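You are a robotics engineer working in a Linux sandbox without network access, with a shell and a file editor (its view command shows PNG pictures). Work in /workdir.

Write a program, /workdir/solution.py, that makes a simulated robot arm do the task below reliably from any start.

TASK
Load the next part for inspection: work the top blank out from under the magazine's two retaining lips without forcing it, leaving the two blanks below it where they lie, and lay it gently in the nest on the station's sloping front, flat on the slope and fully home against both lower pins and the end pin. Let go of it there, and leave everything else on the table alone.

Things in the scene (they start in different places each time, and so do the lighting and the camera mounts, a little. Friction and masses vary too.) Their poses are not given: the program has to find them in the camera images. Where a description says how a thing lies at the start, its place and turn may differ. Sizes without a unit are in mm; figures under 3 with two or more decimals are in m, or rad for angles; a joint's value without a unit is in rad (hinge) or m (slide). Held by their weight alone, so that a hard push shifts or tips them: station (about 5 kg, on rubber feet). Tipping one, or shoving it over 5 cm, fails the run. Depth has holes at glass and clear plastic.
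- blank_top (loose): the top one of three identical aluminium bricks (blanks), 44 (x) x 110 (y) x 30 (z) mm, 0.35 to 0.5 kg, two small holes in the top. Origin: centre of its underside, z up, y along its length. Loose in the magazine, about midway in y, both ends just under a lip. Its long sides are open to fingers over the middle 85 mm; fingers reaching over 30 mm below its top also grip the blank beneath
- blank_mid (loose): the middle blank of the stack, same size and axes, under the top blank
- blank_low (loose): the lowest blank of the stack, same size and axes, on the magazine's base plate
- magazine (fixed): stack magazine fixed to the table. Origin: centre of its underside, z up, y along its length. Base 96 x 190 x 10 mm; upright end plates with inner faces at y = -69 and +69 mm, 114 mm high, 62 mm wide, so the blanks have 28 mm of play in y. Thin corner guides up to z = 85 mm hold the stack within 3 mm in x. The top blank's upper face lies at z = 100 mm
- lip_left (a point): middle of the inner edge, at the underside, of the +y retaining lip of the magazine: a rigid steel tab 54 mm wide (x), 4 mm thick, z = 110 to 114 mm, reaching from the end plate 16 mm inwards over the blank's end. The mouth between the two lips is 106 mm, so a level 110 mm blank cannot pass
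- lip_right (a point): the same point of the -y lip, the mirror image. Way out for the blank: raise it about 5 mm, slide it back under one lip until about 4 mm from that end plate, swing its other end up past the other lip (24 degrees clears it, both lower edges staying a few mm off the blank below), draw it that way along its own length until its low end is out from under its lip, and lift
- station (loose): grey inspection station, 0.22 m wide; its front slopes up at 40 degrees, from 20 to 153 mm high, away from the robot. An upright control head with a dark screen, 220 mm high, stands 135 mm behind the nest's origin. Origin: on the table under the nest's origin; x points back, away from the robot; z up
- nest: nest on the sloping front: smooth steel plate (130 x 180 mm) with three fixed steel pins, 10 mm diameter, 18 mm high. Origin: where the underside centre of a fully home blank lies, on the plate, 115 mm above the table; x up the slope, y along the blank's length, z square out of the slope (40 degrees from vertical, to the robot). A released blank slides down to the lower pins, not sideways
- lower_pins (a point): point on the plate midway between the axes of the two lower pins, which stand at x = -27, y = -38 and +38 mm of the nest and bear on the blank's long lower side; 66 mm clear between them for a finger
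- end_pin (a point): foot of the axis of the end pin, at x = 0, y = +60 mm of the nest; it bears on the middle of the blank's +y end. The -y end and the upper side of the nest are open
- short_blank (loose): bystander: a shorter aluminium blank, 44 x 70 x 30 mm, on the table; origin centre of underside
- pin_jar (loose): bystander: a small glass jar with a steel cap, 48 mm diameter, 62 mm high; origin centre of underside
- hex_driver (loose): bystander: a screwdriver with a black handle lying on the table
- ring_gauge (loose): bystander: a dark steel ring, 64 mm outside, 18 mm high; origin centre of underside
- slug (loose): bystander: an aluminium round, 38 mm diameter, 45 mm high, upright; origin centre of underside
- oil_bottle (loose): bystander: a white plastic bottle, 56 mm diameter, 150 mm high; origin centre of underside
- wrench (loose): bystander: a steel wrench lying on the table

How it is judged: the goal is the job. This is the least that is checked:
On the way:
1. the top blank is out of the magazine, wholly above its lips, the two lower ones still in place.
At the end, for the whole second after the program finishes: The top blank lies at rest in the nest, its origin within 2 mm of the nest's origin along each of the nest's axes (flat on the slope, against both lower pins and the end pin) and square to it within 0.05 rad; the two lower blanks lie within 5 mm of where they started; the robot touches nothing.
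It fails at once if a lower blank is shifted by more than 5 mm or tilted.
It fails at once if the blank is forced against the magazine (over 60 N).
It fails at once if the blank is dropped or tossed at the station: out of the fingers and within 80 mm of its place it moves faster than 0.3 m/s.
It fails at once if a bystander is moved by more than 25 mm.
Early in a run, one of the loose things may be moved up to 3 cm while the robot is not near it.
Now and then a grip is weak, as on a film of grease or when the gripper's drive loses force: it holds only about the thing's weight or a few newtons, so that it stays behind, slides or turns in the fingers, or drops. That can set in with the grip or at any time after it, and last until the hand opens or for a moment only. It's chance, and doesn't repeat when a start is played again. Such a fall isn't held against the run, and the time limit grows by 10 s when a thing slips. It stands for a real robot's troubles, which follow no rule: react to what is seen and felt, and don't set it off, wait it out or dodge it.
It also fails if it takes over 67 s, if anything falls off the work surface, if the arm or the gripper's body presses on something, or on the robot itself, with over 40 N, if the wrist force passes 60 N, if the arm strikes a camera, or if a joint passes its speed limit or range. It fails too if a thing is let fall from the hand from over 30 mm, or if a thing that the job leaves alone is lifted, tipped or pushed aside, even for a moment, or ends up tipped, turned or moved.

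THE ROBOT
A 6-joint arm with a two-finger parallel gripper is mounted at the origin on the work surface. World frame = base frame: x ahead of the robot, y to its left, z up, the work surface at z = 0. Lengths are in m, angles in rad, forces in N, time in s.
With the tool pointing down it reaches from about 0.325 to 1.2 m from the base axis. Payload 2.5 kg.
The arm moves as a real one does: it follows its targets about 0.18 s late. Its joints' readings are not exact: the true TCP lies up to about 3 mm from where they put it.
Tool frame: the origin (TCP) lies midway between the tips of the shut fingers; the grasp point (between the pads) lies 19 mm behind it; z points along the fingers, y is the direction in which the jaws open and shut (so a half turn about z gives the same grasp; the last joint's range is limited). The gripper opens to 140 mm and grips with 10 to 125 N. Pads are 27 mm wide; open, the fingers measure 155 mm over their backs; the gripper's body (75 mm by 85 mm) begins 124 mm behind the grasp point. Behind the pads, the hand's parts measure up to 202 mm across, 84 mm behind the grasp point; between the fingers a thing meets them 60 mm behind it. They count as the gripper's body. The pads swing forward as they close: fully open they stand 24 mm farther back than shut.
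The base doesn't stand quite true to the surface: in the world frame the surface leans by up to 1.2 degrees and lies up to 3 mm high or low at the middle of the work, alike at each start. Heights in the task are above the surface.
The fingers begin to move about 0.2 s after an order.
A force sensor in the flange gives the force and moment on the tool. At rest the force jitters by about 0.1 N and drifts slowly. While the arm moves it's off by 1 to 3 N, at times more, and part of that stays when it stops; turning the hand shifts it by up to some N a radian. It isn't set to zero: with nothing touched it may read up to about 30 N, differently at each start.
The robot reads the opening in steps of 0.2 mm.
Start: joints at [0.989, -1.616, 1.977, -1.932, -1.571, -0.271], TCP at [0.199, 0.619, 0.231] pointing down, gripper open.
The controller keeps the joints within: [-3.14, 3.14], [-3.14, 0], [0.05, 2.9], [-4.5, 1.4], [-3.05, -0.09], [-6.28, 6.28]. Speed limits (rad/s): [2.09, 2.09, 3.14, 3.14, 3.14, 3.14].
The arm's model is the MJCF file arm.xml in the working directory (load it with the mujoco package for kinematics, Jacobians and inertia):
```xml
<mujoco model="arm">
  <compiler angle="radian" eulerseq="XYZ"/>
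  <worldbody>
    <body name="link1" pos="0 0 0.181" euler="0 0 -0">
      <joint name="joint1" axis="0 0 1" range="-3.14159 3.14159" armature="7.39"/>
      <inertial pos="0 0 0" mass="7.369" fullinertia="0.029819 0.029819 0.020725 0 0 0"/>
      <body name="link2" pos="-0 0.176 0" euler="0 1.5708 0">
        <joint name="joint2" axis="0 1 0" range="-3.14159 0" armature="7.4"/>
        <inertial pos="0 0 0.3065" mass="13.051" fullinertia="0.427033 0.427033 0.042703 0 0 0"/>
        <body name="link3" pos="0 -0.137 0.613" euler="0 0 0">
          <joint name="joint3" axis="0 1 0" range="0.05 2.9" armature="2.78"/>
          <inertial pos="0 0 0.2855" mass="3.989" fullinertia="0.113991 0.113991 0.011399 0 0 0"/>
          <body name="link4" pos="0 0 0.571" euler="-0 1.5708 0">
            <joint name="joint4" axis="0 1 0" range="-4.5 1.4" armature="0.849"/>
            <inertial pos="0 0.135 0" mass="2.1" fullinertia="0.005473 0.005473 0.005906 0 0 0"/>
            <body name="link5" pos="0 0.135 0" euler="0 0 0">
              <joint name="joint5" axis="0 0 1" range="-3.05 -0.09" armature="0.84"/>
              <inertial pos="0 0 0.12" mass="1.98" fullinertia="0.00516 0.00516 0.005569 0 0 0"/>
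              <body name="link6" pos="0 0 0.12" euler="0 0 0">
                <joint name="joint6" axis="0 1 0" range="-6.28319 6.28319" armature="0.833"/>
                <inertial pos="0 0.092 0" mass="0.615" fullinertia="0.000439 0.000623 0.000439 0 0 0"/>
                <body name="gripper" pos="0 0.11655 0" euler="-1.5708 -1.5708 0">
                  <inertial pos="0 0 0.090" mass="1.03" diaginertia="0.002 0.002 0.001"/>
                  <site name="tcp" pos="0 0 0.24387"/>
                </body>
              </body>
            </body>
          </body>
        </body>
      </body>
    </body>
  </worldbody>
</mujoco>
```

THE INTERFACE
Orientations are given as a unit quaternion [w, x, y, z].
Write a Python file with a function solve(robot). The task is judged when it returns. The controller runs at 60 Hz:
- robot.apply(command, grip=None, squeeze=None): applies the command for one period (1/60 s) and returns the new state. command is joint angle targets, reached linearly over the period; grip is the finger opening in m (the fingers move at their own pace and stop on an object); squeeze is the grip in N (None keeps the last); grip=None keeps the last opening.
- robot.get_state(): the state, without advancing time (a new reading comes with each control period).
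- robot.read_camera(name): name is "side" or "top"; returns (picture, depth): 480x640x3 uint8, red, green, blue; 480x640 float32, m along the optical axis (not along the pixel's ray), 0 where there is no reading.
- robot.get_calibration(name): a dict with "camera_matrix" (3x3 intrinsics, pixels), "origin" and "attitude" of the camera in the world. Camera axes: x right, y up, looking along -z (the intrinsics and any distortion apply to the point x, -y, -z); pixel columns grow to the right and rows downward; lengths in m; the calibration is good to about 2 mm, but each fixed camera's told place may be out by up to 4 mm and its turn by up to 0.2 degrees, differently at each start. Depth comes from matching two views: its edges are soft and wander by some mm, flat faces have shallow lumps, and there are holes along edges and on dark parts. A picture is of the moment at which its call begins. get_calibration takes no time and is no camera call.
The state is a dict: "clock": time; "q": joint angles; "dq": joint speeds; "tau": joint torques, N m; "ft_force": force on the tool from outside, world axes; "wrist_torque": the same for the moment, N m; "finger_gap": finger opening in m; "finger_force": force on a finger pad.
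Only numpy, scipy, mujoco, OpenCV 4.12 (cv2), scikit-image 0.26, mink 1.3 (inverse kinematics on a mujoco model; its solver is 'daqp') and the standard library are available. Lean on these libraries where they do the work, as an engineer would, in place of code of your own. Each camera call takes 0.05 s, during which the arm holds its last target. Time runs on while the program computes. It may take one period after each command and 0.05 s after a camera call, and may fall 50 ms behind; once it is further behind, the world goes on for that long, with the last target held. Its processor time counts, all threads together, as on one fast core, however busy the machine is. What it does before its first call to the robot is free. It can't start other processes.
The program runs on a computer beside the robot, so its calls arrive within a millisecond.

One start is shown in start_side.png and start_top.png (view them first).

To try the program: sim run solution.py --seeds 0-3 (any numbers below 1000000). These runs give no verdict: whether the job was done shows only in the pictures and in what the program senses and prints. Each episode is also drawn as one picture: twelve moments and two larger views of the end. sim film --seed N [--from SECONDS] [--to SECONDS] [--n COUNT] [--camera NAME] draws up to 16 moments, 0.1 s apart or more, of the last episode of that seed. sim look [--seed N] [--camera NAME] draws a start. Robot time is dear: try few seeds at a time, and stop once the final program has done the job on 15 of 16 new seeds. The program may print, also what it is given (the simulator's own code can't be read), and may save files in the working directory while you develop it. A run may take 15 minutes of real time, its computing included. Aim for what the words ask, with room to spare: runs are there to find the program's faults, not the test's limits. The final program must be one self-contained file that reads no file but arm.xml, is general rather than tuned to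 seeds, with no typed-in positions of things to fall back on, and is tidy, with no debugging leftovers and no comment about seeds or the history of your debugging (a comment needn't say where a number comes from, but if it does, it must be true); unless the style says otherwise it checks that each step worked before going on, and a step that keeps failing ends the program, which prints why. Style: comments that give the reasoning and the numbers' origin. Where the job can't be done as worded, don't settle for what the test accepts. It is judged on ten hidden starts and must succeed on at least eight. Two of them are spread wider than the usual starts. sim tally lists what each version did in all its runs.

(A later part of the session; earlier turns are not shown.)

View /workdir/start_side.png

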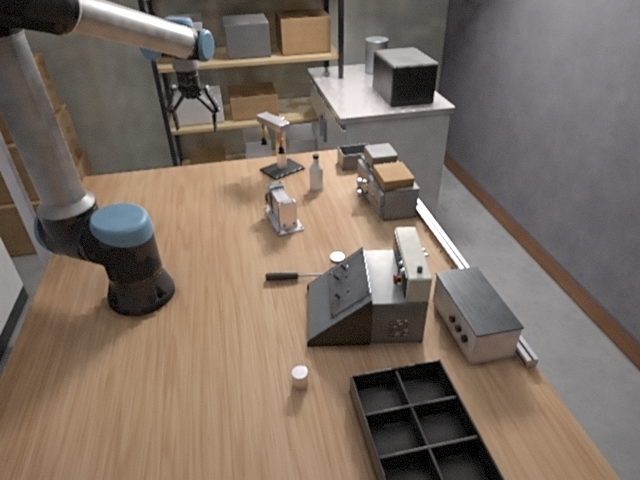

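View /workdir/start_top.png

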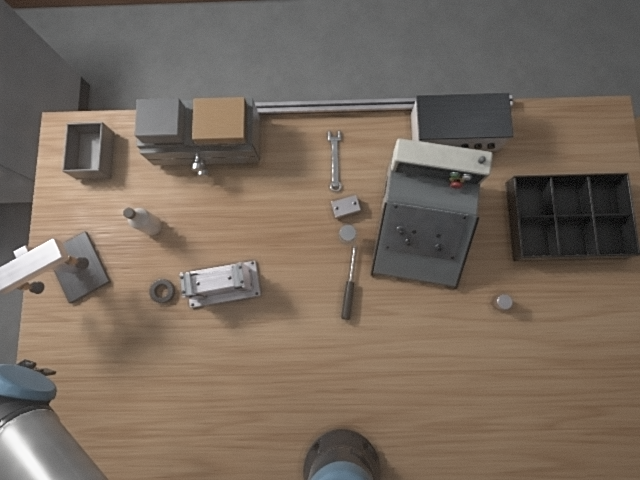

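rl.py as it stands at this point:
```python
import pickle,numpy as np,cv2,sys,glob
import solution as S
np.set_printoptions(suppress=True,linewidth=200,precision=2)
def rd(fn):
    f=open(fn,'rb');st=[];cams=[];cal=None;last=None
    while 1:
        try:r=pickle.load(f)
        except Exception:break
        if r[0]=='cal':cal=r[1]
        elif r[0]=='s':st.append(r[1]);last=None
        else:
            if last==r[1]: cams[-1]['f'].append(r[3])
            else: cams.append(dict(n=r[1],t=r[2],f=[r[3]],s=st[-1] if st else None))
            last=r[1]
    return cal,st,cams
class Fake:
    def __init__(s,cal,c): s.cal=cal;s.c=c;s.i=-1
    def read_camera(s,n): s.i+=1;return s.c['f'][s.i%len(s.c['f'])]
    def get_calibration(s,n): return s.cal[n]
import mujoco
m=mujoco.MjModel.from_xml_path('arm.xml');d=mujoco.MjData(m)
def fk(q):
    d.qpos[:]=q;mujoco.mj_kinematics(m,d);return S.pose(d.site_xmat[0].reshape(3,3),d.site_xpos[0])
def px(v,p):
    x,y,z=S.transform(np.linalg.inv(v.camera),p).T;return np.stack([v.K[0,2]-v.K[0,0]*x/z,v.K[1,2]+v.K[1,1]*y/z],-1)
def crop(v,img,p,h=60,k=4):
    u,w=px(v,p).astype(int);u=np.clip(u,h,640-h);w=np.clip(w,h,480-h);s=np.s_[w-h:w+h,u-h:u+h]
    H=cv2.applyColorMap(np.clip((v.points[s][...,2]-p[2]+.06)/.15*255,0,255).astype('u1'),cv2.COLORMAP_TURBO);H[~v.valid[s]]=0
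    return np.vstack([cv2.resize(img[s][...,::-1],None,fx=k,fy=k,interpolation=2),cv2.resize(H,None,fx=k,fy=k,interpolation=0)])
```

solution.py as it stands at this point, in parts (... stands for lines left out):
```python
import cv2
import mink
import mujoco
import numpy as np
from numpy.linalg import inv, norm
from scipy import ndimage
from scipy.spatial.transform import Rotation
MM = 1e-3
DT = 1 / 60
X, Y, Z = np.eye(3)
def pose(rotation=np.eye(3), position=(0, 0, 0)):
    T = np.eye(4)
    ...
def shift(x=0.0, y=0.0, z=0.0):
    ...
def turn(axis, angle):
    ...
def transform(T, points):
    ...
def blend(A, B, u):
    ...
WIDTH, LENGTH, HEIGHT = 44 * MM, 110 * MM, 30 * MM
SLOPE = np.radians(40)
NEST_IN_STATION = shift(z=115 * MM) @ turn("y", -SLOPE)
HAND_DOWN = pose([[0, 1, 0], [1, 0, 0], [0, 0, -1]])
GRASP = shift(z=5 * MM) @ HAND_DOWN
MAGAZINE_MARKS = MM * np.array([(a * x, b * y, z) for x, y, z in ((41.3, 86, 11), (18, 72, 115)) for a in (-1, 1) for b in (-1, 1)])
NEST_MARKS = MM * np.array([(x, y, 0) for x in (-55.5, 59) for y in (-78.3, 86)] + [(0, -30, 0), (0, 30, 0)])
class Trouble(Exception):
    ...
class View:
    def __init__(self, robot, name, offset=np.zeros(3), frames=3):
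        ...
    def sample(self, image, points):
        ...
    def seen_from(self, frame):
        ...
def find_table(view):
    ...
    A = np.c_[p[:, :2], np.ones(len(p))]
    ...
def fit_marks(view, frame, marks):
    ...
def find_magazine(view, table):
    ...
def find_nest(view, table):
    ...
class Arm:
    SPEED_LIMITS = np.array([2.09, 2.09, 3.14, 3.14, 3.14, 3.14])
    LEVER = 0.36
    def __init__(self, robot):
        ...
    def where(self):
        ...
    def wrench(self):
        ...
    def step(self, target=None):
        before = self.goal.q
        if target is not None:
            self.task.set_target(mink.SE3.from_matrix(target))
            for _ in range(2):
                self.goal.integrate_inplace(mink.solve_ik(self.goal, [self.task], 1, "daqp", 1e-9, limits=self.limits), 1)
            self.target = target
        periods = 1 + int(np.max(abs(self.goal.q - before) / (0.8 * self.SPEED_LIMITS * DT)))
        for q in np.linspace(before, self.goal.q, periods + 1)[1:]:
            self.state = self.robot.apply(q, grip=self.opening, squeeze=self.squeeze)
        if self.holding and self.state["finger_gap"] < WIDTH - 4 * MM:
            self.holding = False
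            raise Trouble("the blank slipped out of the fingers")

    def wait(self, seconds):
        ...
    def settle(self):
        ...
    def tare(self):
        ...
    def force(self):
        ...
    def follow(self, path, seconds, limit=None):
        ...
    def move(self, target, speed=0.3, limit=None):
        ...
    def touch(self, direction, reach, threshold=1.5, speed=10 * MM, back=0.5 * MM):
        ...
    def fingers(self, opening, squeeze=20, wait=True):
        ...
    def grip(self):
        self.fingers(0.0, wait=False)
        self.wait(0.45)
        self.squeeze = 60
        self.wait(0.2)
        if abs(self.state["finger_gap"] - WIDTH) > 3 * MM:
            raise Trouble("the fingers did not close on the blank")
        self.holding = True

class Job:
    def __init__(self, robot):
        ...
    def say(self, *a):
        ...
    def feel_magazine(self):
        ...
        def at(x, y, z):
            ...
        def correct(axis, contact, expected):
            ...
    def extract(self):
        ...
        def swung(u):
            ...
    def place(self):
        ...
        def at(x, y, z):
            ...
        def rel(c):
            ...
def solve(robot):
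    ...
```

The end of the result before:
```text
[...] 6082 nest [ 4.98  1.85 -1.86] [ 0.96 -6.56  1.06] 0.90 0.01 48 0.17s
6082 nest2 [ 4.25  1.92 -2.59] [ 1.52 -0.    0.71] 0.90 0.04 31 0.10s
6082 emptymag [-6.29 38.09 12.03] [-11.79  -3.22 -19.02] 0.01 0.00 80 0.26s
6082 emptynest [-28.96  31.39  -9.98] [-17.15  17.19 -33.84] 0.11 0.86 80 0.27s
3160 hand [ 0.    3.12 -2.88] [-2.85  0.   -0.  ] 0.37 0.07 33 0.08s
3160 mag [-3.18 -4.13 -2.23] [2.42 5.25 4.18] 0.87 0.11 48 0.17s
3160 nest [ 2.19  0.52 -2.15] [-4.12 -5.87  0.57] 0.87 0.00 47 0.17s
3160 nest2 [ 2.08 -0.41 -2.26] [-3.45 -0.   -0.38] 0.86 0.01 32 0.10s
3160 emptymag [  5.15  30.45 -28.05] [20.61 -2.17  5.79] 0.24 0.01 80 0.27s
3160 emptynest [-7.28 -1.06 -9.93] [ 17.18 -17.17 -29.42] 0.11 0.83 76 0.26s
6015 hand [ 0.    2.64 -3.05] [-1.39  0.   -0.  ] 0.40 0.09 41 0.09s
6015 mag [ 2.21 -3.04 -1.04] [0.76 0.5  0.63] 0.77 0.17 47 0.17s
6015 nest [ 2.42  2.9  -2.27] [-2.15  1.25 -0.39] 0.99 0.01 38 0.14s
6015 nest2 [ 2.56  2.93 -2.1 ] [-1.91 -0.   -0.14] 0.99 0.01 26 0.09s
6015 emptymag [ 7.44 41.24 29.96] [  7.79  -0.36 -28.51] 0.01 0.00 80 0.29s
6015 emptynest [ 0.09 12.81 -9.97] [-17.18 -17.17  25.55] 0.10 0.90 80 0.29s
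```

```bash
cd /workdir; cat > a3.py <<'E'
from rl import *
from solution import *
import io,contextlib
from scipy.optimize import differential_evolution
def fit_blank(view, frame, span,ix=12,iy=45,k=3,out=5,we=1,step=12,pr=0):
    face = MM*np.array([(x, y, 15) for x in np.linspace(-ix,ix,4) for y in np.linspace(-iy,iy,16)])
    def ring(o): return MM*np.array([(s*(22+o), y, 15) for s in (-1, 1) for y in np.linspace(-48,48,10)] + [(x, s*(55+o), 15) for x in np.linspace(-15,15,6) for s in (-1, 1)])
    probes=np.r_[face,ring(-3),ring(out)];n=len(face);m=len(ring(0))
    depth=view.depth[tuple(ndimage.distance_transform_edt(~view.valid,return_distances=False,return_indices=True))]
    def gaps(p):
        R=Rotation.from_rotvec(p[3:].T).as_matrix()
        pts=transform(frame,probes@R.transpose(0,2,1)+p[:3].T[:,None])
        return view.sample(depth,pts)+transform(inv(view.camera),pts)[...,2]
    def cost(p):
        f,i,o=np.split(gaps(p),[n,n+m],axis=1)
        near=lambda g,s:1/(1+(g/(s*MM))**2)
        return -near(f,k).mean(1)+(1-near(np.maximum(f,0),step)).mean(1)+we*((1-near(np.maximum(i,0),step)).mean(1)+near(o,step).mean(1))+pr*(p[3]**2+p[4]**2)
    r=differential_evolution(cost,[(-s,s) for s in span],vectorized=True,updating='deferred',polish=False,rng=0,maxiter=80,tol=0,atol=.002,popsize=20)
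    g=gaps(r.x[:,None])[0,:len(face)]
    return frame@pose(Rotation.from_rotvec(r.x[3:]).as_matrix(),r.x[:3]),np.mean(abs(g)<5*MM),np.mean(g>8*MM),r.nit
offs={'3473':([-5.6,-.5,-6],.3),'6082':([-3.2,3.4,-1.7],-1.2),'3160':([.1,3.4,4.7],-1.1),'6015':([-.6,-.3,-3.9],1.3)}
C=[]
for k,(o,gy) in offs.items():
    cal,st,cams=rd(f'data/r{k}.log');o=np.array(o)*MM
    V=[View(Fake(cal,c),c['n'],o) for c in cams];T=find_table(V[0]);M=find_magazine(V[0],T);N=find_nest(V[1],T)
    B=fk(cams[2]['s']['q'])@inv(shift(y=gy*MM)@GRASP)
    C.append((('hand',V[2],B@shift(z=.015),(0,.03,.025,.8,0,0)),('mag',V[0],M@shift(z=.085),(.015,.045,.03,.7,.1,.5)),('nest',V[4],N@shift(z=.015),(.04,.06,.012,.3,.3,.6))))
for kw in (dict(),dict(we=.5),dict(we=.3,k=2,ix=10,iy=43),dict(we=.5,out=3,step=15),dict(we=.5,out=8,step=8)):
  print(kw)
  for j in range(3):
    R=[]
    for c in C:
        nm,v,F,span=c[j];P,a,b,n=fit_blank(v,F,span,**kw);D=inv(F)@P
        R.append(np.r_[D[:3,3]*1e3,Rotation.from_matrix(D[:3,:3]).as_rotvec(degrees=True),a,b])
    print(nm,np.mean(R,0).round(1),np.abs(R).max(0).round(1))
E
python a3.py | grep -v marks
```

```text
{}
hand [ 0.   3.6 -6.2 11.7  0.  -0.   0.2  0. ] [ 0.   6.8 25.  35.8  0.   0.   0.4  0. ]
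mag [-0.9  1.9 -0.6  0.2  3.9 -0.7  1.   0. ] [1.5 6.9 0.7 1.1 5.  1.8 1.  0. ]
nest [ 3.8  0.8 -0.6 -0.7 -0.4  0.6  1.   0. ] [4.9 1.7 1.7 2.4 4.6 2.3 1.  0. ]
{'we': 0.5}
hand [ 0.   1.7 -1.7  1.3  0.   0.   0.4  0. ] [0.  2.4 2.3 3.1 0.  0.  0.5 0. ]
mag [-0.5  1.6 -0.5  0.4  3.2 -0.6  1.   0. ] [1.  5.  0.7 1.8 4.4 1.6 1.  0. ]
nest [ 4.2  0.5 -0.5 -0.7 -0.4  0.7  1.   0. ] [6.5 1.7 1.6 2.5 3.9 3.6 1.  0. ]
{'we': 0.3, 'k': 2, 'ix': 10, 'iy': 43}
hand [ 0.   4.4 -0.8  1.6  0.   0.   0.4  0. ] [0.  6.5 2.1 4.2 0.  0.  0.5 0. ]
mag [-1.4  2.4 -0.2 -0.2  2.5 -0.8  1.   0. ] [4.  6.1 0.3 1.7 4.6 4.2 1.  0. ]
nest [ 4.1 -0.1 -0.4 -0.4 -0.3 -1.8  1.   0. ] [7.1 2.2 1.7 2.4 4.3 5.7 1.  0. ]
{'we': 0.5, 'out': 3, 'step': 15}
hand [ 0.   2.7 -1.   1.1  0.   0.   0.4  0. ] [0.  3.9 1.6 4.1 0.  0.  0.5 0. ]
mag [-1.7  1.9 -0.4  0.2  2.5 -0.1  1.   0. ] [3.1 4.8 0.5 2.  3.8 1.4 1.  0. ]
nest [ 4.2  0.5 -0.5 -0.7 -0.1  0.7  1.   0. ] [6.6 1.5 1.5 2.4 4.1 3.6 1.  0. ]
{'we': 0.5, 'out': 8, 'step': 8}
hand [ 0.   2.1 -2.6  0.3  0.   0.   0.4  0. ] [0.  3.1 4.  5.7 0.  0.  0.5 0. ]
mag [-0.3  1.2 -0.6  0.4  3.6 -0.4  1.   0. ] [0.9 4.6 0.8 2.1 5.  2.1 1.  0. ]
nest [ 4.4  0.1 -0.7 -0.7 -1.4  0.7  1.   0. ] [6.8 2.1 1.8 2.4 3.8 3.7 1.  0. ]
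```

```bash
cd /workdir; cat > solution.py <<'E'
"""Take the top blank out of the magazine and seat it in the station's nest.

The overhead camera finds things to within several mm (camera and arm errors add
up), but the magazine leaves only 3 to 5 mm of room and the nest allows 2 mm. So
sight only says where to feel, and touch decides:

1. Feel the fixed magazine along x, z and y. That also calibrates camera to arm.
2. Grip the blank, feel its end against an end plate, swing it out past the lips.
3. Find the station (only now: it may have been moved), and lay the blank in the
   nest by feeling for the plate, the lower pins and the end pin in turn.
4. Let go, press the blank against the end pin with the shut fingers, and look.

If the blank slips, it is put down or looked for, and taken up from where it lies.

Poses are 4x4 matrices. Dimensions are from the task description unless a comment
says otherwise.
"""
import cv2
import mink
import mujoco
import numpy as np
from numpy.linalg import inv, norm
from scipy import ndimage
from scipy.optimize import differential_evolution
from scipy.spatial.transform import Rotation

MM = 1e-3
DT = 1 / 60
X, Y, Z = np.eye(3)


class Trouble(Exception):
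    """A step did not work; the job can be taken up again."""


class Stop(Exception):
    """The job cannot be finished."""


# ---------------------------------------------------------------- geometry

def pose(rotation=np.eye(3), position=(0, 0, 0)):
    T = np.eye(4)
    T[:3, :3], T[:3, 3] = rotation, position
    return T


def shift(x=0.0, y=0.0, z=0.0):
    return pose(position=(x, y, z))


def turn(axis, angle):
    return pose(Rotation.from_euler(axis, angle).as_matrix())


def transform(T, points):
    return np.asarray(points) @ T[:3, :3].T + T[:3, 3]


def difference(A, B):
    """Position and rotation vector of B in the frame A."""
    T = inv(A) @ B
    return T[:3, 3], Rotation.from_matrix(T[:3, :3]).as_rotvec()


def blend(A, B, u):
    position, rotation = difference(A, B)
    return A @ pose(Rotation.from_rotvec(u * rotation).as_matrix(), u * position)


def long_axis_yaw(points):
    """The turn about z, within +-90 degrees, that lays y along a patch of points."""
    along = np.linalg.eigh(np.cov(points[:, :2].T))[1][:, 1]
    return np.arctan2(-along[0] * np.copysign(1, along[1]), abs(along[1]))


WIDTH, LENGTH, HEIGHT = 44 * MM, 110 * MM, 30 * MM
STACK_TOP = 100 * MM                # upper face of the top blank
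SEAT = STACK_TOP - HEIGHT           # its underside
END_PLATE_Y, END_PLATE_WIDTH = 69 * MM, 62 * MM
LIP_Y, LIP_TOP = 53 * MM, 114 * MM
PLAY = END_PLATE_Y - LENGTH / 2     # how far a centred blank can slide either way
SWING = np.radians(24)
SLOPE = np.radians(40)
NEST_IN_STATION = shift(z=115 * MM) @ turn("y", -SLOPE)
HALF_PAD = 13.5 * MM
FINGER_ROOM = 16 * MM               # off centre between the lower pins: 33 - 13.5, less a margin
OPEN = WIDTH + 18 * MM              # 9 mm free on either side of a blank
TRAVEL_HEIGHT = 260 * MM            # fingertips 40 mm above the station's control head
HAND_DOWN = pose([[0, 1, 0], [1, 0, 0], [0, 0, -1]])    # jaws along x, fingers along -z

# Dark screw heads on the magazine's base and end plates, and screw heads and holes
# in the nest's plate. Their places were measured in rectified camera pictures.
MAGAZINE_MARKS = MM * np.array([(a * x, b * y, z) for x, y, z in ((41.3, 86, 11), (18, 72, 115))
                                for a in (-1, 1) for b in (-1, 1)])
NEST_MARKS = MM * np.array([(x, y, 0) for x in (-55.5, 59) for y in (-78.3, 86)]
                           + [(0, -30, 0), (0, 30, 0)])
HOLE_Y = 39 * MM                    # the holes in a blank's top, measured the same way
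DARK = 0.15                         # marks in plain view were measured at about 0.3 to 0.7


# ---------------------------------------------------------------- sight

class View:
    """The overhead camera's picture and point cloud, averaged over three frames.

    `offset` is the correction to the camera's place that was found by touch.
    """

    def __init__(self, robot, offset=np.zeros(3)):
        pictures, depths = zip(*(robot.read_camera("top") for _ in range(3)))
        calibration = robot.get_calibration("top")
        K = self.K = calibration["camera_matrix"]
        attitude = Rotation.from_quat(calibration["attitude"], scalar_first=True)
        self.camera = pose(attitude.as_matrix(), calibration["origin"] + offset)

        readings = np.count_nonzero(depths, axis=0)
        self.valid = readings >= 2
        nearest = ndimage.distance_transform_edt(~self.valid, return_distances=False, return_indices=True)
        self.depth = (np.sum(depths, axis=0) / np.maximum(readings, 1))[tuple(nearest)]
        rows, columns = np.indices(self.depth.shape)
        rays = np.dstack([(columns - K[0, 2]) / K[0, 0], (K[1, 2] - rows) / K[1, 1], -np.ones(rows.shape)])
        self.points = transform(self.camera, rays * self.depth[..., None])

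        # Small dark spots. The logarithm makes their contrast independent of the lighting.
        grey = np.log(np.mean(pictures, axis=(0, 3), dtype=np.float32) + 8)
        disc = cv2.getStructuringElement(cv2.MORPH_ELLIPSE, (7, 7))
        self.spots = cv2.GaussianBlur(cv2.morphologyEx(grey, cv2.MORPH_BLACKHAT, disc), (0, 0), 0.8)

    def points_in(self, frame):
        return transform(inv(frame), self.points)

    def sample(self, image, points):
        """The image's values where the given world points appear."""
        x, y, z = np.moveaxis(transform(inv(self.camera), points), -1, 0)
        pixels = [self.K[1, 2] + self.K[1, 1] * y / z, self.K[0, 2] - self.K[0, 0] * x / z]
        return ndimage.map_coordinates(image, pixels, order=1)

    def depth_behind(self, points):
        """How far behind each world point the seen surface lies (negative: point hidden)."""
        return self.sample(self.depth, points) + transform(inv(self.camera), points)[..., 2]


def find_table(view):
    """A frame on the (slightly leaning) work surface, under the robot's base."""
    p = view.points[::3, ::3][view.valid[::3, ::3]]
    radius = norm(p[:, :2], axis=1)
    p = p[(abs(p[:, 2]) < 30 * MM) & (radius > 0.2) & (radius < 1.0)]
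    A = np.c_[p[:, :2], np.ones(len(p))]
    keep = np.ones(len(p), bool)
    for band in MM * np.array([10, 5, 4, 4]):   # narrowing, to shed flat things on the table
        c = np.linalg.lstsq(A[keep], p[keep, 2], rcond=None)[0]
        keep = abs(A @ c - p[:, 2]) < band
    return pose(Rotation.align_vectors([[-c[0], -c[1], 1]], [Z])[0].as_matrix(), (0, 0, c[2]))


def fit_marks(view, frame, marks):
    """Slide and turn `frame` in its xy plane until its marks lie on dark spots.

    Depth edges wander by some mm; the picture's spots do not. Returns None if
    fewer than five marks show.
    """
    best = np.zeros(3)
    for span, count in (((12 * MM, 12 * MM, 0.07), 21j), ((1.5 * MM, 1.5 * MM, 0.015), 13j)):
        trials = best + np.mgrid[-1:1:count, -1:1:count, -1:1:count].reshape(3, -1).T * span
        x, y, yaw = trials.T[..., None]
        flat = x + 1j * y + np.exp(1j * yaw) * (marks[:, 0] + 1j * marks[:, 1])
        points = np.dstack([flat.real, flat.imag, np.broadcast_to(marks[:, 2], flat.shape)])
        darkness = view.sample(view.spots, transform(frame, points))
        # The root favours many marks matched over one very dark one.
        winner = np.sqrt(np.maximum(darkness, 0)).sum(axis=1).argmax()
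        best = trials[winner]
    if np.count_nonzero(darkness[winner] > DARK) < 5:
        return None
    return frame @ shift(*best[:2]) @ turn("z", best[2])


def find_magazine(view, table):
    """The magazine is the one thing about 114 mm high whose top is about 155 x 60 mm."""
    points = view.points_in(table)
    labels, _ = ndimage.label(view.valid & (points[..., 2] > 80 * MM))
    rough = None
    for label in np.flatnonzero(np.bincount(labels.ravel())[1:] > 300) + 1:
        p = points[labels == label]
        if abs(np.percentile(p[:, 2], 95) - LIP_TOP) > 10 * MM:
            continue
        p = p[p[:, 2] > STACK_TOP - 8 * MM]
        centre, sides, _ = cv2.minAreaRect(p[:, :2].astype(np.float32))
        if 130 * MM < max(sides) < 190 * MM and 45 * MM < min(sides) < 85 * MM:
            rough = table @ shift(*centre) @ turn("z", long_axis_yaw(p))
            fine = fit_marks(view, rough, MAGAZINE_MARKS)
            if fine is not None:
                return fine
    return rough


def find_nest(view, table):
    """The nest lies on the largest 40 degree slope, midway across it and 115 mm up."""
    points = view.points_in(table)
    normals = np.cross(*np.gradient(cv2.GaussianBlur(points, (0, 0), 2), axis=(0, 1)))
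    lean = np.arctan2(norm(normals[..., :2], axis=-1), abs(normals[..., 2]))
    sloping = (abs(lean - SLOPE) < 0.2) & (points[..., 2] > 25 * MM) & (points[..., 2] < 150 * MM)
    # The opening removes the narrow false slopes that soft depth edges make.
    sloping = ndimage.binary_opening(ndimage.binary_closing(sloping & view.valid), iterations=4)
    if not sloping.any():
        return None
    labels, _ = ndimage.label(sloping)
    p = points[labels == np.bincount(labels[sloping]).argmax()]
    centre = p.mean(axis=0)
    normal = np.linalg.eigh(np.cov(p.T))[1][:, 0]
    normal *= np.sign(normal[2])
    # The plate stands proud of the mean slope, which puts it some 3 mm farther forward.
    back = (NEST_IN_STATION[2, 3] - centre[2]) / np.tan(SLOPE) - 3 * MM
    station = shift(*centre[:2]) @ turn("z", np.arctan2(-normal[1], -normal[0])) @ shift(back)

    p = transform(inv(station @ NEST_IN_STATION), points[view.valid])
    across = p[(abs(p + 30 * MM * X) < MM * np.array([60, 150, 10])).all(axis=1), 1]
    if len(across) < 1000:
        return None
    edges = np.percentile(across, [2, 98])
    rough = table @ station @ shift(y=edges.mean())
    fine = fit_marks(view, rough, transform(NEST_IN_STATION, NEST_MARKS))
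    if fine is not None:
        return fine @ NEST_IN_STATION
    # Without the marks, the slope's middle holds only if its whole 0.22 m width is in view.
    return rough @ NEST_IN_STATION if 200 * MM < np.ptp(edges) < 230 * MM else None


def outline(margin):
    """Points round a blank's top face, seen from its centre, but none where fingers may be."""
    sides = [(s * (22 + margin), e * y, 15) for s in (-1, 1) for e in (-1, 1) for y in np.linspace(24, 48, 5)]
    ends = [(x, e * (55 + margin), 15) for e in (-1, 1) for x in np.linspace(-15, 15, 6)]
    return MM * np.array(sides + ends)


def fit_blank(view, guess, reach_mm, turn_rad):
    """Fit a blank's top face to the depth image, near the pose `guess`.

    Returns the pose (good to about 4 mm and 4 degrees in trials) and the share
    of the face that the image confirms. Hidden parts count neither way.
    """
    # Only the middle of the face gives its plane: the depth image rounds off the edges.
    face = MM * np.array([(x, y, 15) for x in np.linspace(-12, 12, 4) for y in np.linspace(-45, 45, 16)])
    inner, outer = outline(-3), outline(5)
    probes = np.r_[face, inner, outer]
    centre = guess @ shift(z=HEIGHT / 2)

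    def gaps(trials):
        rotations = Rotation.from_rotvec(trials[3:].T).as_matrix()
        points = transform(centre, probes @ rotations.transpose(0, 2, 1) + trials[:3].T[:, None])
        return np.split(view.depth_behind(points), [len(face), len(face) + len(inner)], axis=1)

    def near(gap, scale_mm):
        return np.mean(1 / (1 + (gap / (scale_mm * MM)) ** 2), axis=1)

    def cost(trials):
        # The face must lie in the seen surface, the camera must not see through
        # the blank, and the surface must not carry on beyond its outline.
        on_face, inside, outside = gaps(trials)
        return (-near(on_face, 3) - near(np.maximum(on_face, 0), 12)
                + 0.5 * (near(outside, 12) - near(np.maximum(inside, 0), 12)))

    bounds = [(-s, s) for s in np.r_[MM * np.array(reach_mm), turn_rad]]
    best = differential_evolution(cost, bounds, popsize=20, maxiter=80, tol=0, atol=0.002, rng=0,
                                  vectorized=True, updating="deferred", polish=False).x
    found = centre @ pose(Rotation.from_rotvec(best[3:]).as_matrix(), best[:3]) @ shift(z=-HEIGHT / 2)
    return found, np.mean(abs(gaps(best[:, None])[0]) < 5 * MM)


def find_blank_on(view, surface, mask):
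    """The blank among the patches of `mask` that stand on the xy plane of `surface`, or None."""
    points = view.points_in(surface)
    labels, _ = ndimage.label(ndimage.binary_opening(mask, iterations=2))
    sizes = np.bincount(labels.ravel())[1:]
    # 0.85 of the face rules out the short blank, which can fill 70 of the 90 mm tested.
    best, best_share = None, 0.85
    for index in np.argsort(-sizes)[:3]:
        if sizes[index] > 250:      # a blank's top covers some 700 pixels
            p = points[labels == index + 1]
            guess = surface @ shift(*p.mean(axis=0)[:2], 5 * MM) @ turn("z", long_axis_yaw(p))
            blank, share = fit_blank(view, guess, (20, 20, 12), (0.35, 0.25, 0.3))
            if share > best_share:
                best, best_share = blank, share
    return best


def find_blank_on_slope(view, nest):
    x, y, z = np.moveaxis(view.points_in(nest) / MM, -1, 0)
    return find_blank_on(view, nest, (z > 18) & (z < 55) & (x > -120) & (x < 60) & (abs(y) < 115))


def shows_holes(view, blank):
    """Whether the face that is up is the blank's top, the one with the holes."""
    patch = MM * np.mgrid[-6:7, -6:7, 0:1].reshape(3, -1).T
    holes = np.r_[patch + (0, HOLE_Y, HEIGHT), patch + (0, -HOLE_Y, HEIGHT)]
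    return view.sample(view.spots, transform(blank, holes)).max() > DARK


def room_for_fingers(view, blank):
    """Whether the open fingers can come down beside a blank without landing on something."""
    x, y, z = np.moveaxis(view.points_in(blank), -1, 0)
    for side in (-1, 1):
        under = (abs(side * x - OPEN / 2 - 5 * MM) < 5 * MM) & (abs(y) < HALF_PAD) & (z < 0.2)
        if np.count_nonzero(z[under] > HEIGHT / 2) > 0.3 * np.count_nonzero(under):
            return False
    return True


# ---------------------------------------------------------------- motion and touch

class Arm:
    """Cartesian moves and guarded touches. `target` is the TCP pose last asked for."""

    SPEED_LIMITS = np.array([2.09, 2.09, 3.14, 3.14, 3.14, 3.14])
    LEVER = 0.36        # measured: wrist moment per newton of side force at the fingertips

    def __init__(self, robot):
        model = mujoco.MjModel.from_xml_path("arm.xml")
        self.goal, self.actual = mink.Configuration(model), mink.Configuration(model)
        self.task = mink.FrameTask("tcp", "site", position_cost=1, orientation_cost=1)
        self.limits = [mink.ConfigurationLimit(model)]
        self.robot = robot
        self.state = robot.get_state()
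        self.goal.update(self.state["q"])
        self.target = self.where()
        self.opening = self.squeeze = None
        self.holding = False
        self.empty = None       # the wrench just before the last grip

    def where(self):
        self.actual.update(self.state["q"])
        return self.actual.get_transform_frame_to_world("tcp", "site").as_matrix()

    def wrench(self):
        return np.r_[self.state["ft_force"], self.state["wrist_torque"]]

    def step(self, target=None):
        """One control period (more if a joint would pass 80 % of its speed limit)."""
        before = self.goal.q
        if target is not None:
            self.target = target
            self.task.set_target(mink.SE3.from_matrix(target))
            for _ in range(2):      # targets are close together, so two Newton steps do
                velocity = mink.solve_ik(self.goal, [self.task], 1, "daqp", 1e-9, limits=self.limits)
                self.goal.integrate_inplace(velocity, 1)
        periods = 1 + int(np.max(abs(self.goal.q - before) / (0.8 * self.SPEED_LIMITS * DT)))
        for q in np.linspace(before, self.goal.q, periods + 1)[1:]:
            self.state = self.robot.apply(q, grip=self.opening, squeeze=self.squeeze)
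        # The pads give 2 to 3 mm on a blank; much less opening means they are empty.
        if self.holding and self.state["finger_gap"] < WIDTH - 8 * MM:
            self.holding = False
            raise Trouble("the blank slipped out of the fingers")

    def wait(self, seconds):
        for _ in range(round(seconds / DT)):
            self.step()

    def settle(self):
        """Wait until the arm has caught up; return the wrench at rest."""
        for _ in range(40):
            behind = norm((self.where() - self.target)[:3, 3])
            if behind < 0.5 * MM and np.max(abs(self.state["dq"])) < 0.005:
                break
            self.step()
        readings = []
        for _ in range(6):
            self.step()
            readings.append(self.wrench())
        return np.mean(readings, axis=0)

    def follow(self, path, seconds, limit=20):
        """Ease along path(0..1); halt if the force changes by more than `limit` N."""
        free = self.state["ft_force"]
        for u in np.linspace(0, 1, round(seconds / DT) + 1)[1:]:
            self.step(path(u * u * (3 - 2 * u)))
            if norm(self.state["ft_force"] - free) > limit:
                self.step(self.where())
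                raise Trouble("the hand met something on its way")

    def duration(self, target, speed):
        """Time to reach `target` at a mean `speed`, turning 0.7 rad/s at most on average."""
        position, rotation = difference(self.target, target)
        return 0.25 + max(norm(position) / speed, norm(rotation) / 0.7)

    def move(self, target, speed=0.3, limit=20):
        start = self.target
        self.follow(lambda u: blend(start, target, u), self.duration(target, speed), limit)

    def touch(self, direction, reach, what, threshold=1.5, speed=10 * MM, back=0.5 * MM, creep_from=np.inf):
        """Advance until something pushes back; draw `back`; return the TCP pose at contact.

        The arm carries on for 0.08 s after an order, against 10 to 50 N/mm (both
        measured), so the speed sets the peak force. Past `creep_from` it is 3 mm/s.
        """
        zero, start = self.settle(), self.target
        axis = start[:3, 2]

        def resistance():
            # Across the hand the moment gives the force with far less noise than the force reading.
            force, moment = np.split(self.wrench() - zero, 2)
            return -(axis * (force @ axis) + np.cross(moment, axis) / self.LEVER) @ direction

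        distance = 0.0
        while distance < reach + 0.2 * speed:       # the arm is 0.18 s behind
            distance += DT * (speed if distance < creep_from else 3 * MM)
            self.step(shift(*direction * distance) @ start)
            if resistance() > threshold:
                travel = (self.where() - start)[:3, 3] @ direction
                # A true contact lasts while the arm carries on; noise does not.
                felt = []
                for _ in range(4):
                    self.step(shift(*direction * (travel - back)) @ start)
                    felt.append(resistance())
                if np.mean(felt) > 0.7 * threshold:
                    return shift(*direction * travel) @ start
        raise Trouble(f"did not feel {what}")

    def fingers(self, opening, wait=True):
        self.opening, self.squeeze, self.holding = opening, 20, False
        for _ in range(70 if wait else 0):
            if abs(self.state["finger_gap"] - opening) < 1 * MM:
                break
            self.step()

    def grip(self):
        """Close softly, so that the blank can centre itself, then hold with 50 N (ten times its weight)."""
        self.empty = self.settle()
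        self.fingers(0.0, wait=False)
        self.wait(0.45)
        self.squeeze = 50
        self.wait(0.2)
        if abs(self.state["finger_gap"] - WIDTH) > 4 * MM:
            raise Trouble("the fingers did not close on the blank")
        self.holding = True

    def release(self):
        """Ease the grip off over half a second, so that the blank settles rather than drops."""
        self.holding = False
        gap = self.state["finger_gap"]
        if gap > WIDTH - 8 * MM:
            for self.opening in np.linspace(gap, max(gap, WIDTH + 2 * MM), 30):
                self.step()
            self.fingers(max(gap, OPEN))

    def bears_blank(self):
        """Whether the blank's weight (3.4 to 4.9 N) hangs on the hand."""
        return (self.empty - self.settle())[2] > 2.2

    def check_grip(self):
        if not self.bears_blank():
            raise Trouble("the blank stayed behind")
        if self.state["finger_force"] < self.squeeze / 2:
            raise Trouble("the grip is weak")


# ---------------------------------------------------------------- the job

class Job:
    """`self.next` is the step to take up from; it follows what is known of the blank."""

    ATTEMPTS = 6

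    def __init__(self, robot):
        self.robot, self.arm = robot, Arm(robot)
        self.out_of_view = self.arm.target      # at its start the arm hides nothing
        view = View(robot)
        self.table = find_table(view)
        self.first_heights = view.points_in(self.table)[..., 2]
        self.magazine = find_magazine(view, self.table)
        first_nest = find_nest(view, self.table)
        if self.magazine is None or first_nest is None:
            raise Stop("cannot see the magazine and the station")
        # The blank's low end goes away from the station, so that the hand leans away from it too.
        self.side = -np.copysign(1, difference(self.magazine, first_nest)[0][1])
        self.nest = None            # found afresh when it is needed
        self.offset = np.zeros(3)   # felt place less seen place
        self.blank = None           # its pose where it last lay
        self.grasp = None           # the TCP's pose in the held blank's frame
        self.pushes = 0
        self.next = self.feel_magazine

    def say(self, text):
        print(f"{self.arm.state['clock']:5.1f} s  {text}")

    def run(self):
        for _ in range(self.ATTEMPTS):
            try:
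                while self.next is not None:
                    self.next()
                return
            except Trouble as trouble:
                self.say(f"trouble: {trouble}")
                last = trouble
            self.let_go()
        raise Stop(f"{self.ATTEMPTS} attempts failed, the last because: {last}")

    def look(self):
        self.arm.settle()
        return View(self.robot, self.offset)

    def travel(self, target):
        """Bring the empty hand to `target`, over the top of everything if it is far."""
        def raised(T):
            return shift(z=max(0, TRAVEL_HEIGHT - transform(inv(self.table), T[:3, 3])[2])) @ T

        arm = self.arm
        if norm((target - arm.target)[:2, 3]) > 100 * MM:
            if norm(raised(arm.target) - arm.target) > 35 * MM:     # else it is above the head already
                arm.move(raised(arm.target))
            arm.move(raised(target), 0.4)
        arm.move(target)

    def feel_magazine(self):
        """Touch only the magazine and the stack's top, so that nothing loose is shifted."""
        arm, seen = self.arm, self.magazine
        felt = seen
        along_x, along_y, up = seen[:3, :3].T

        def hand(y, z):
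            return felt @ shift(0, y, z) @ HAND_DOWN

        def corrected(axis, contact, expected):
            return felt @ shift(*axis * (difference(felt, contact)[0] @ axis - expected))

        # Each touch starts about 13 mm off, more than the camera's and arm's errors together.
        room, self.next = 13 * MM, self.feel_magazine
        # x: straddle an end plate. Opened this far, the tips stand some 8 mm behind the TCP.
        arm.fingers(END_PLATE_WIDTH + 2 * room, wait=False)
        self.travel(hand(END_PLATE_Y, LIP_TOP + 16 * MM))
        arm.move(hand(END_PLATE_Y, LIP_TOP - 22 * MM), 0.08, limit=12)
        felt = corrected(X, arm.touch(along_x, 2 * room, "the end plate", back=3 * MM), room)
        # z: the stack's top. Along the hand only the noisier force reading serves, hence 2.5 N.
        arm.move(hand(LIP_Y - HALF_PAD - room, STACK_TOP + room), 0.1)
        arm.fingers(0.0)
        felt = corrected(Z, arm.touch(-up, 2 * room, "the stack", threshold=2.5, back=5 * MM), STACK_TOP)
        # y: the inner edge of a lip.
        felt = corrected(Y, arm.touch(along_y, 2 * room, "the lip", back=3 * MM), LIP_Y - HALF_PAD)

        self.offset = (felt - seen)[:3, 3]
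        self.magazine, self.table = felt, shift(*self.offset) @ self.table
        self.blank = felt @ shift(z=SEAT)
        self.say(f"magazine felt {np.round(self.offset / MM, 1)} mm from where it was seen")
        self.next = self.work_out

    def work_out(self):
        """Take the blank that lies on the stack out from under the lips."""
        arm, M, side = self.arm, self.magazine, self.side
        up = M[:3, 2]
        y = np.clip(difference(M, self.blank)[0][1], -PLAY, PLAY)
        arm.fingers(OPEN, wait=False)
        self.travel(M @ shift(0, y, STACK_TOP + 5 * MM) @ HAND_DOWN)
        arm.fingers(OPEN)
        # The tips stop 5 mm short of the blank beneath; the lift halves the 10 mm under the lips.
        arm.move(M @ shift(0, y, SEAT + 5 * MM) @ HAND_DOWN, 0.08, limit=12)
        arm.grip()
        arm.move(shift(*up * 5 * MM) @ arm.target, 0.03, limit=12)
        arm.check_grip()

        # Touching the end plate tells where along the blank the fingers have it.
        self.blank = M @ shift(0, side * (PLAY - 4 * MM), SEAT)
        contact = arm.touch(side * M[:3, 1], 2 * PLAY - side * y, "the end plate with the blank", back=4 * MM)
        grasp = self.grasp = inv(M @ shift(0, side * PLAY, SEAT + 5 * MM)) @ contact
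        arm.check_grip()
        if abs(grasp[1, 3]) > 6 * MM:   # a finger would later come too near a lower pin
            raise Trouble("the blank is held off its middle")

        def swung(u):
            # The low end's upper edge stays 4 mm from the end plate. Its lower edge sinks
            # 1.5 mm, which leaves 3.5 mm both to the blank beneath and to the lip above.
            angle = SWING * u
            edge = shift(0, side * (END_PLATE_Y - 4 * MM - HEIGHT * np.sin(angle)), SEAT + (5 - 1.5 * u) * MM)
            return M @ edge @ turn("x", -side * angle) @ shift(y=-side * LENGTH / 2)

        self.next = self.search
        arm.follow(lambda u: swung(u) @ grasp, 1.8, limit=8)
        self.draw_out(swung(1))
        self.say("blank is out of the magazine")
        self.next = self.lay_in_nest

    def draw_out(self, blank):
        """Draw a tilted blank along its length until its low end is 8 mm clear of the lip; lift it."""
        arm, M = self.arm, self.magazine
        local = inv(M) @ blank
        low = -np.copysign(1, local[2, 1])
        _, edge_y, edge_z = transform(local, (0, low * LENGTH / 2, HEIGHT))
        if edge_z < LIP_TOP + 5 * MM:
            distance = max(0, low * edge_y - LIP_Y + 8 * MM) / local[1, 1]
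            arm.move(blank @ shift(y=-low * distance) @ self.grasp, 0.03, limit=8)
        # 55 mm takes the lowest edge some 20 mm above the lips.
        arm.move(shift(*M[:3, 2] * 55 * MM) @ arm.target, 0.07, limit=8)

    def locate_nest(self):
        """Look for the station; if the arm hides it, stand the hand back and look again."""
        for retry in (False, True):
            if retry:
                away = 0.15 * self.side * self.magazine[:3, 1] + 0.1 * Z
                self.arm.move(shift(*away) @ self.arm.target)
            self.nest = find_nest(self.look(), self.table)
            if self.nest is not None:
                return
        raise Stop("cannot see the nest")

    def carry(self, target):
        """Curve forward and up before crossing to the nest, to pass in front of the control head."""
        arm, start = self.arm, self.arm.target
        station = self.nest @ inv(NEST_IN_STATION)
        here, there = difference(station, start)[0], difference(station, target)[0]
        corner = blend(start, target, 0.5)
        corner[:3, 3] = transform(station, (min(here[0], there[0]), here[1], 220 * MM))
        arm.follow(lambda u: blend(blend(start, corner, u), blend(corner, target, u), u),
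                   arm.duration(target, 0.2))

    def check_pose_in_hand(self):
        """Correct the grasp if the blank has slid or turned between the pads; say if it was seen."""
        expected = self.arm.target @ inv(self.grasp)
        blank, share = fit_blank(self.look(), expected @ shift(z=-8 * MM), (0, 30, 17), (0.8, 0, 0))
        if share < 0.25:    # the hand hides a good half of the face
            return False
        position, rotation = difference(expected, blank)
        if abs(position).max() > 5 * MM or norm(rotation) > np.radians(5):  # beyond the fit's own error
            self.say(f"blank has moved in the fingers by {np.round(position / MM)} mm, "
                     f"{np.degrees(rotation[0]):.0f} degrees")
            self.grasp = inv(blank) @ self.arm.target
        return True

    def lay_in_nest(self):
        """Come down 8 mm clear of the pins, then feel for the plate, the lower pins and the end pin."""
        arm, self.next = self.arm, self.search
        if self.nest is None:
            self.locate_nest()
        N, room = self.nest, 8 * MM
        up_slope, to_end_pin, normal = N[:3, :3].T
        self.carry(N @ shift(room, -room, 50 * MM) @ self.grasp)
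        # Start feeling above the 18 mm pins, with room for a slip, if the blank was not seen.
        height = 12 * MM if self.check_pose_in_hand() else 40 * MM

        # The lower finger must stay between the lower pins, however the blank is held.
        off_centre = self.grasp[1, 3]
        y = np.clip(-room, -FINGER_ROOM - off_centre, FINGER_ROOM - room - off_centre)
        if y > -3 * MM:
            raise Stop("the blank has slid too far in the fingers to go between the pins")
        arm.move(N @ shift(room, y, 45 * MM) @ self.grasp, 0.1)
        arm.move(N @ shift(room, y, height) @ self.grasp, 0.05, limit=8)

        # The arm is stiffest along the hand, so it creeps over the last mm to the plate.
        arm.touch(-normal, height + 6 * MM, "the nest's plate", threshold=2.5, speed=8 * MM,
                  back=1 * MM, creep_from=height - 3 * MM)
        arm.touch(-up_slope, 2 * room, "the lower pins", speed=8 * MM, back=1 * MM)
        arm.touch(to_end_pin, 2 * room, "the end pin", speed=8 * MM, back=0.3 * MM)
        # Give back most of the 1 mm stand-offs: the blank has under 0.5 mm left to slide.
        arm.move(arm.target @ inv(self.grasp) @ shift(-0.5 * MM, 0, -0.7 * MM) @ self.grasp)
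        arm.release()
        arm.move(arm.target @ shift(z=-40 * MM), 0.1)
        self.say("blank laid in the nest")
        self.next = self.push_home

    def lies_on_pins(self, blank):
        """Whether a seen blank is flat on the plate, on both lower pins and short of the end pin."""
        if blank is None:
            return False
        (x, y, z), rotation = difference(self.nest, blank)
        # The limits are the depth fit's errors; it sees the blank about 4 mm too far up the slope.
        return (abs(x - 4 * MM) < 8 * MM and -18 * MM < y < 6 * MM and abs(z) < 5 * MM
                and abs(rotation[[0, 2]]).max() < np.radians(7))

    def push_home(self):
        """Press the free blank against the end pin: proof of seating that does not rest on the grip."""
        arm, N, self.next = self.arm, self.nest, self.search
        beside = -LENGTH / 2 - HALF_PAD     # the TCP's y when the pads' edge meets a home blank's end
        vantage = N @ shift(0, beside - 10 * MM, 80 * MM) @ HAND_DOWN
        arm.fingers(0.0, wait=False)
        self.travel(vantage)
        blank = find_blank_on_slope(self.look(), N)
        if not self.lies_on_pins(blank):
            raise Trouble("the blank is not lying on the lower pins")

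        start = beside + min(0, difference(N, blank)[0][1]) - 9 * MM
        arm.move(N @ shift(0, start, 10 * MM) @ HAND_DOWN, 0.1, limit=10)
        # 5 N is more than the blank's friction can be, and a tenth of the station's weight.
        contact = arm.touch(N[:3, 1], beside - start + 7 * MM, "the blank stop at the end pin",
                            threshold=5, speed=6 * MM, back=5 * MM)
        short = beside - difference(N, contact)[0][1]
        arm.move(arm.target @ shift(z=-40 * MM), 0.15)
        arm.move(vantage, 0.15)

        blank = find_blank_on_slope(self.look(), N)
        if abs(short) < 6 * MM and self.lies_on_pins(blank) and abs(difference(N, blank)[0][1]) < 5 * MM:
            self.say(f"blank is home: it stopped {short / MM:.1f} mm from where the camera put the pin")
            self.next = None
            return
        self.pushes += 1
        if self.pushes == 2:
            raise Stop("pushed the blank twice and cannot confirm that it is home")
        raise Trouble("the blank does not seem to be home")

    def let_go(self):
        """After trouble: put the blank down if it still hangs in the hand, open, and back off."""
        arm = self.arm
        try:
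            if arm.holding and arm.bears_blank():
                arm.touch(-self.table[:3, 2], 40 * MM, "anything under the blank", threshold=2.5, speed=8 * MM)
        except Trouble as trouble:
            if arm.holding:     # opening now would drop it
                raise Stop(trouble) from None
        arm.release()
        if self.next != self.work_out:      # that step simply grips again
            # Backing off may relieve a jam, so the force may change by more than usual.
            arm.move(arm.target @ shift(z=-50 * MM), 0.1, limit=45)

    def search(self):
        """Take the arm out of the picture and find the blank: in the magazine, on the slope or on the table."""
        M = self.magazine
        self.travel(shift(z=30 * MM) @ self.out_of_view)
        view = self.look()
        if self.nest is None:
            self.nest = find_nest(view, self.table)
        if self.nest is None:
            raise Stop("cannot see the nest")

        # From lying on the stack to lying on the lips; the blanks beneath are out of this range.
        blank, share = fit_blank(view, M @ shift(z=95 * MM), (15, 40, 30), (0.7, 0.1, 0.5))
        if share > 0.7:
            (_, y, z), (tilt, _, _) = difference(M, blank)
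            if z < LIP_TOP - 6 * MM:    # still between the guides, which hold it in line
                blank = M @ shift(0, y, z) @ turn("x", tilt)
            self.blank = blank
            self.next = self.work_out if z < SEAT + 8 * MM else lambda: self.pick_up(M)
            return self.say("found the blank at the magazine")

        self.blank = find_blank_on_slope(view, self.nest)
        surface, place = self.nest, "station"
        if self.blank is None:
            heights = view.points_in(self.table)[..., 2]
            new = (heights > 15 * MM) & (heights < 60 * MM) & (heights > self.first_heights + 12 * MM)
            self.blank = find_blank_on(view, self.table, new)
            surface, place = self.table, "table"
        if self.blank is None:
            raise Stop("cannot find the blank lying anywhere")
        self.say(f"found the blank on the {place}")
        if not shows_holes(view, self.blank):
            raise Stop("the blank has fallen on its side or back, and this program cannot turn it over")
        if surface is self.table and not room_for_fingers(view, self.blank):
            raise Stop("the blank lies too close to something else to be gripped")
        self.next = self.push_home if self.lies_on_pins(self.blank) else lambda: self.pick_up(surface)

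    def pick_up(self, surface):
        """Grip a fallen blank where it was seen, on the magazine, the nest or the table."""
        arm, blank, self.next = self.arm, self.blank, self.search
        y = difference(self.nest, blank)[0][1] if surface is self.nest else 0
        # Shallower than in the stack, as the pose is only seen; in the nest, between the pins.
        self.grasp = shift(0, np.clip(y, -FINGER_ROOM, FINGER_ROOM) - y, 8 * MM) @ HAND_DOWN
        arm.fingers(OPEN, wait=False)
        self.travel(blank @ shift(z=45 * MM) @ self.grasp)
        arm.move(blank @ self.grasp, 0.05, limit=10)
        arm.grip()
        arm.move(shift(*surface[:3, 2] * 3 * MM) @ arm.target, 0.03, limit=25)
        if surface is self.magazine:
            self.draw_out(arm.target @ inv(self.grasp))
        else:   # clear of the pins, or of the tallest bystander (150 mm)
            lift = 45 * MM if surface is self.nest else 160 * MM
            arm.move(shift(*surface[:3, 2] * lift) @ arm.target, 0.15)
        self.next = self.lay_in_nest


def solve(robot):
    try:
        Job(robot).run()
    except (Stop, Trouble) as reason:
        print(f"Stopped: {reason}")
E
cat > wrap.txt <<'E'

import pickle as _pk
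class _Rec:
    def __init__(s, r):
        s.r = r; s.name = 'data/r%04d.log' % int(r.get_calibration('top')['origin'][0]*1e7 % 10000); s.f = open(s.name, 'wb', buffering=0); print(s.name)
        s.f.write(_pk.dumps(('cal', {c: r.get_calibration(c) for c in ('top', 'side')})))
    def apply(s, q, grip=None, squeeze=None):
        st = s.r.apply(q, grip=grip, squeeze=squeeze); s.f.write(_pk.dumps(('s', dict(st, qc=q, grip=grip, sq=squeeze)))); return st
    def read_camera(s, n):
        x = s.r.read_camera(n); s.f.write(_pk.dumps(('c', n, s.r.get_state()['clock'], x))); return x
    def __getattr__(s, k): return getattr(s.r, k)
_solve = solve
def solve(robot): _solve(_Rec(robot))
_fb = fit_blank
def fit_blank(v, g, a, b):
    P, s = _fb(v, g, a, b); p, r = difference(g, P); print('   fit', (p*1e3).round(1), np.degrees(r).round(1), round(s, 2), 'holes', shows_holes(v, P)); return P, s
_lp = Job.lies_on_pins
def _l(s, b):
    if b is not None: p, r = difference(s.nest, b); print('   innest', (p*1e3).round(1), np.degrees(r).round(1))
    return _lp(s, b)
Job.lies_on_pins = _l
_job = []
_in = Job.__init__
def _i(s, r): _job.append(s); _in(s, r)
Job.__init__ = _i
_to = Arm.touch
def _t(s, d, reach, what, **k):
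    c = _to(s, d, reach, what, **k); j = _job[0]
    if j.nest is not None and j.grasp is not None: print('   %.1f' % s.state['clock'], what, (difference(j.nest, c @ inv(j.grasp))[0]*1e3).round(1))
    return c
Arm.touch = _t
E
rm data/r*.log; cat solution.py wrap.txt > dev.py; sim run dev.py --seeds 6-9
```

```text
seed 6: ran (40.69 s, 0.51 s of it while the program computed)
  peaks (forces smoothed over 0.04 s; joint_speed as a share of its limit): {'wrist_N': 20.15, 'joint_speed': 0.55}
  printed:
    data/r6515.log
     11.8 s  magazine felt [-0.8  1.4 -4.7] mm from where it was seen
     20.9 s  blank is out of the magazine
       fit [ 0.  -1.1  3.1] [ 0.6 -0.  -0. ] 0.48 holes True
       27.7 the nest's plate [ 8.  -8.   3.5]
       29.3 the lower pins [ 2.8 -8.   4.5]
       31.1 the end pin [ 3.8 -1.5  4.5]
     32.8 s  blank laid in the nest
       fit [ 0.5  0.8 -6.1] [-0.8 -1.1 -0.9] 1.0 holes True
       innest [ 4.3 -2.1 -1.1] [-0.8 -1.1 -0.4]
       37.6 the blank stop at the end pin [  0.  -67.8   5. ]
       fit [ 0.2  1.4 -6.2] [-1.2 -1.3 -0.8] 1.0 holes True
       innest [ 4.7 -0.6 -1.2] [-1.2 -1.3 -0.3]
     39.1 s  blank is home: it stopped 0.8 mm from where the camera put the pin
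seed 7: ran (42.6 s, 0.55 s of it while the program computed)
  peaks (forces smoothed over 0.04 s; joint_speed as a share of its limit): {'wrist_N': 10.66, 'joint_speed': 0.64}
  printed:
    data/r9964.log
     11.3 s  magazine felt [-1.5  3.6  1. ] mm from where it was seen
     21.7 s  blank is out of the magazine
       fit [-0.   1.8  8.2] [-0.1  0.  -0. ] 0.44 holes True
       30.6 the nest's plate [ 8.  -8.  -0.5]
       32.3 the lower pins [ 1.5 -8.   0.5]
       33.8 the end pin [ 2.5 -4.5  0.5]
     35.5 s  blank laid in the nest
       fit [ 0.6 -0.6 -4.2] [-0.8 -1.3  0.4] 1.0 holes True
       innest [ 4.1 -1.2  0.8] [-0.8 -1.3  0.9]
       39.5 the blank stop at the end pin [ -0.  -72.3   5. ]
       fit [ 1.8  1.1 -4.3] [-1.  -1.5  0.2] 1.0 holes True
       innest [5.5 0.1 0.7] [-1.  -1.5  0.3]
     41.1 s  blank is home: it stopped 4.1 mm from where the camera put the pin
seed 8: ran (55.18 s, 0.68 s of it while the program computed)
  peaks (forces smoothed over 0.04 s; joint_speed as a share of its limit): {'wrist_N': 19.22, 'joint_speed': 0.56}
  printed:
    data/r6416.log
     10.9 s  magazine felt [-2.9  1.4 -6.4] mm from where it was seen
     18.3 s  trouble: the hand met something on its way
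       fit [ -2.7   2.3 -25.2] [-1.5  1.5 -0.1] 1.0 holes True
     22.8 s  found the blank at the magazine
       29.2 the end plate with the blank [-131.1  531.9   57.8]
     33.4 s  blank is out of the magazine
       fit [0.  1.6 6.8] [ 0.7  0.  -0. ] 0.45 holes True
       41.9 the nest's plate [ 8.  -8.  -1.2]
       43.6 the lower pins [ 2.5 -8.  -0.2]
       45.6 the end pin [ 3.5  0.6 -0.2]
     47.3 s  blank laid in the nest
       fit [-1.6  1.4 -5.8] [0.2 1.6 0.4] 1.0 holes True
       innest [ 2.1  3.3 -0.8] [ 0.2  1.6 -0.3]
       52.1 the blank stop at the end pin [ -0.  -66.3   5. ]
       fit [-1.2 -0.7 -5.8] [ 0.5  0.9 -0.1] 1.0 holes True
       innest [ 2.3  2.  -0.8] [ 0.5  0.9 -1.1]
     53.6 s  blank is home: it stopped -0.9 mm from where the camera put the pin
seed 9: ran (41.83 s, 0.63 s of it while the program computed)
  peaks (forces smoothed over 0.04 s; joint_speed as a share of its limit): {'wrist_N': 10.5, 'joint_speed': 0.59}
  printed:
    data/r7319.log
      8.8 s  magazine felt [-9.9 -2.7  4.2] mm from where it was seen
     19.0 s  blank is out of the magazine
       fit [0.  0.3 9. ] [-0.6  0.  -0. ] 0.48 holes True
       27.9 the nest's plate [ 8. -8. -2.]
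       29.5 the lower pins [ 2.4 -8.  -1. ]
       31.9 the end pin [ 3.4  2.7 -1. ]
     33.5 s  blank laid in the nest
       fit [-0.2  0.4 -6.3] [-1.6 -1.4  0.5] 1.0 holes True
       innest [ 4.7  2.7 -1.3] [-1.6 -1.5  2.7]
       38.7 the blank stop at the end pin [  0.  -63.9   5. ]
       fit [ 1.1  1.9 -5.6] [-1.  -3.7 -0.7] 1.0 holes True
       innest [ 5.3  3.  -0.6] [-0.9 -3.7  0.8]
     40.2 s  blank is home: it stopped -2.9 mm from where the camera put the pin
seed 6 drawn, picture: /workdir/pics/film_18_6.png
seed 7 drawn, picture: /workdir/pics/film_18_7.png
seed 8 drawn, picture: /workdir/pics/film_18_8.png
seed 9 drawn, picture: /workdir/pics/film_18_9.png
4 run
```

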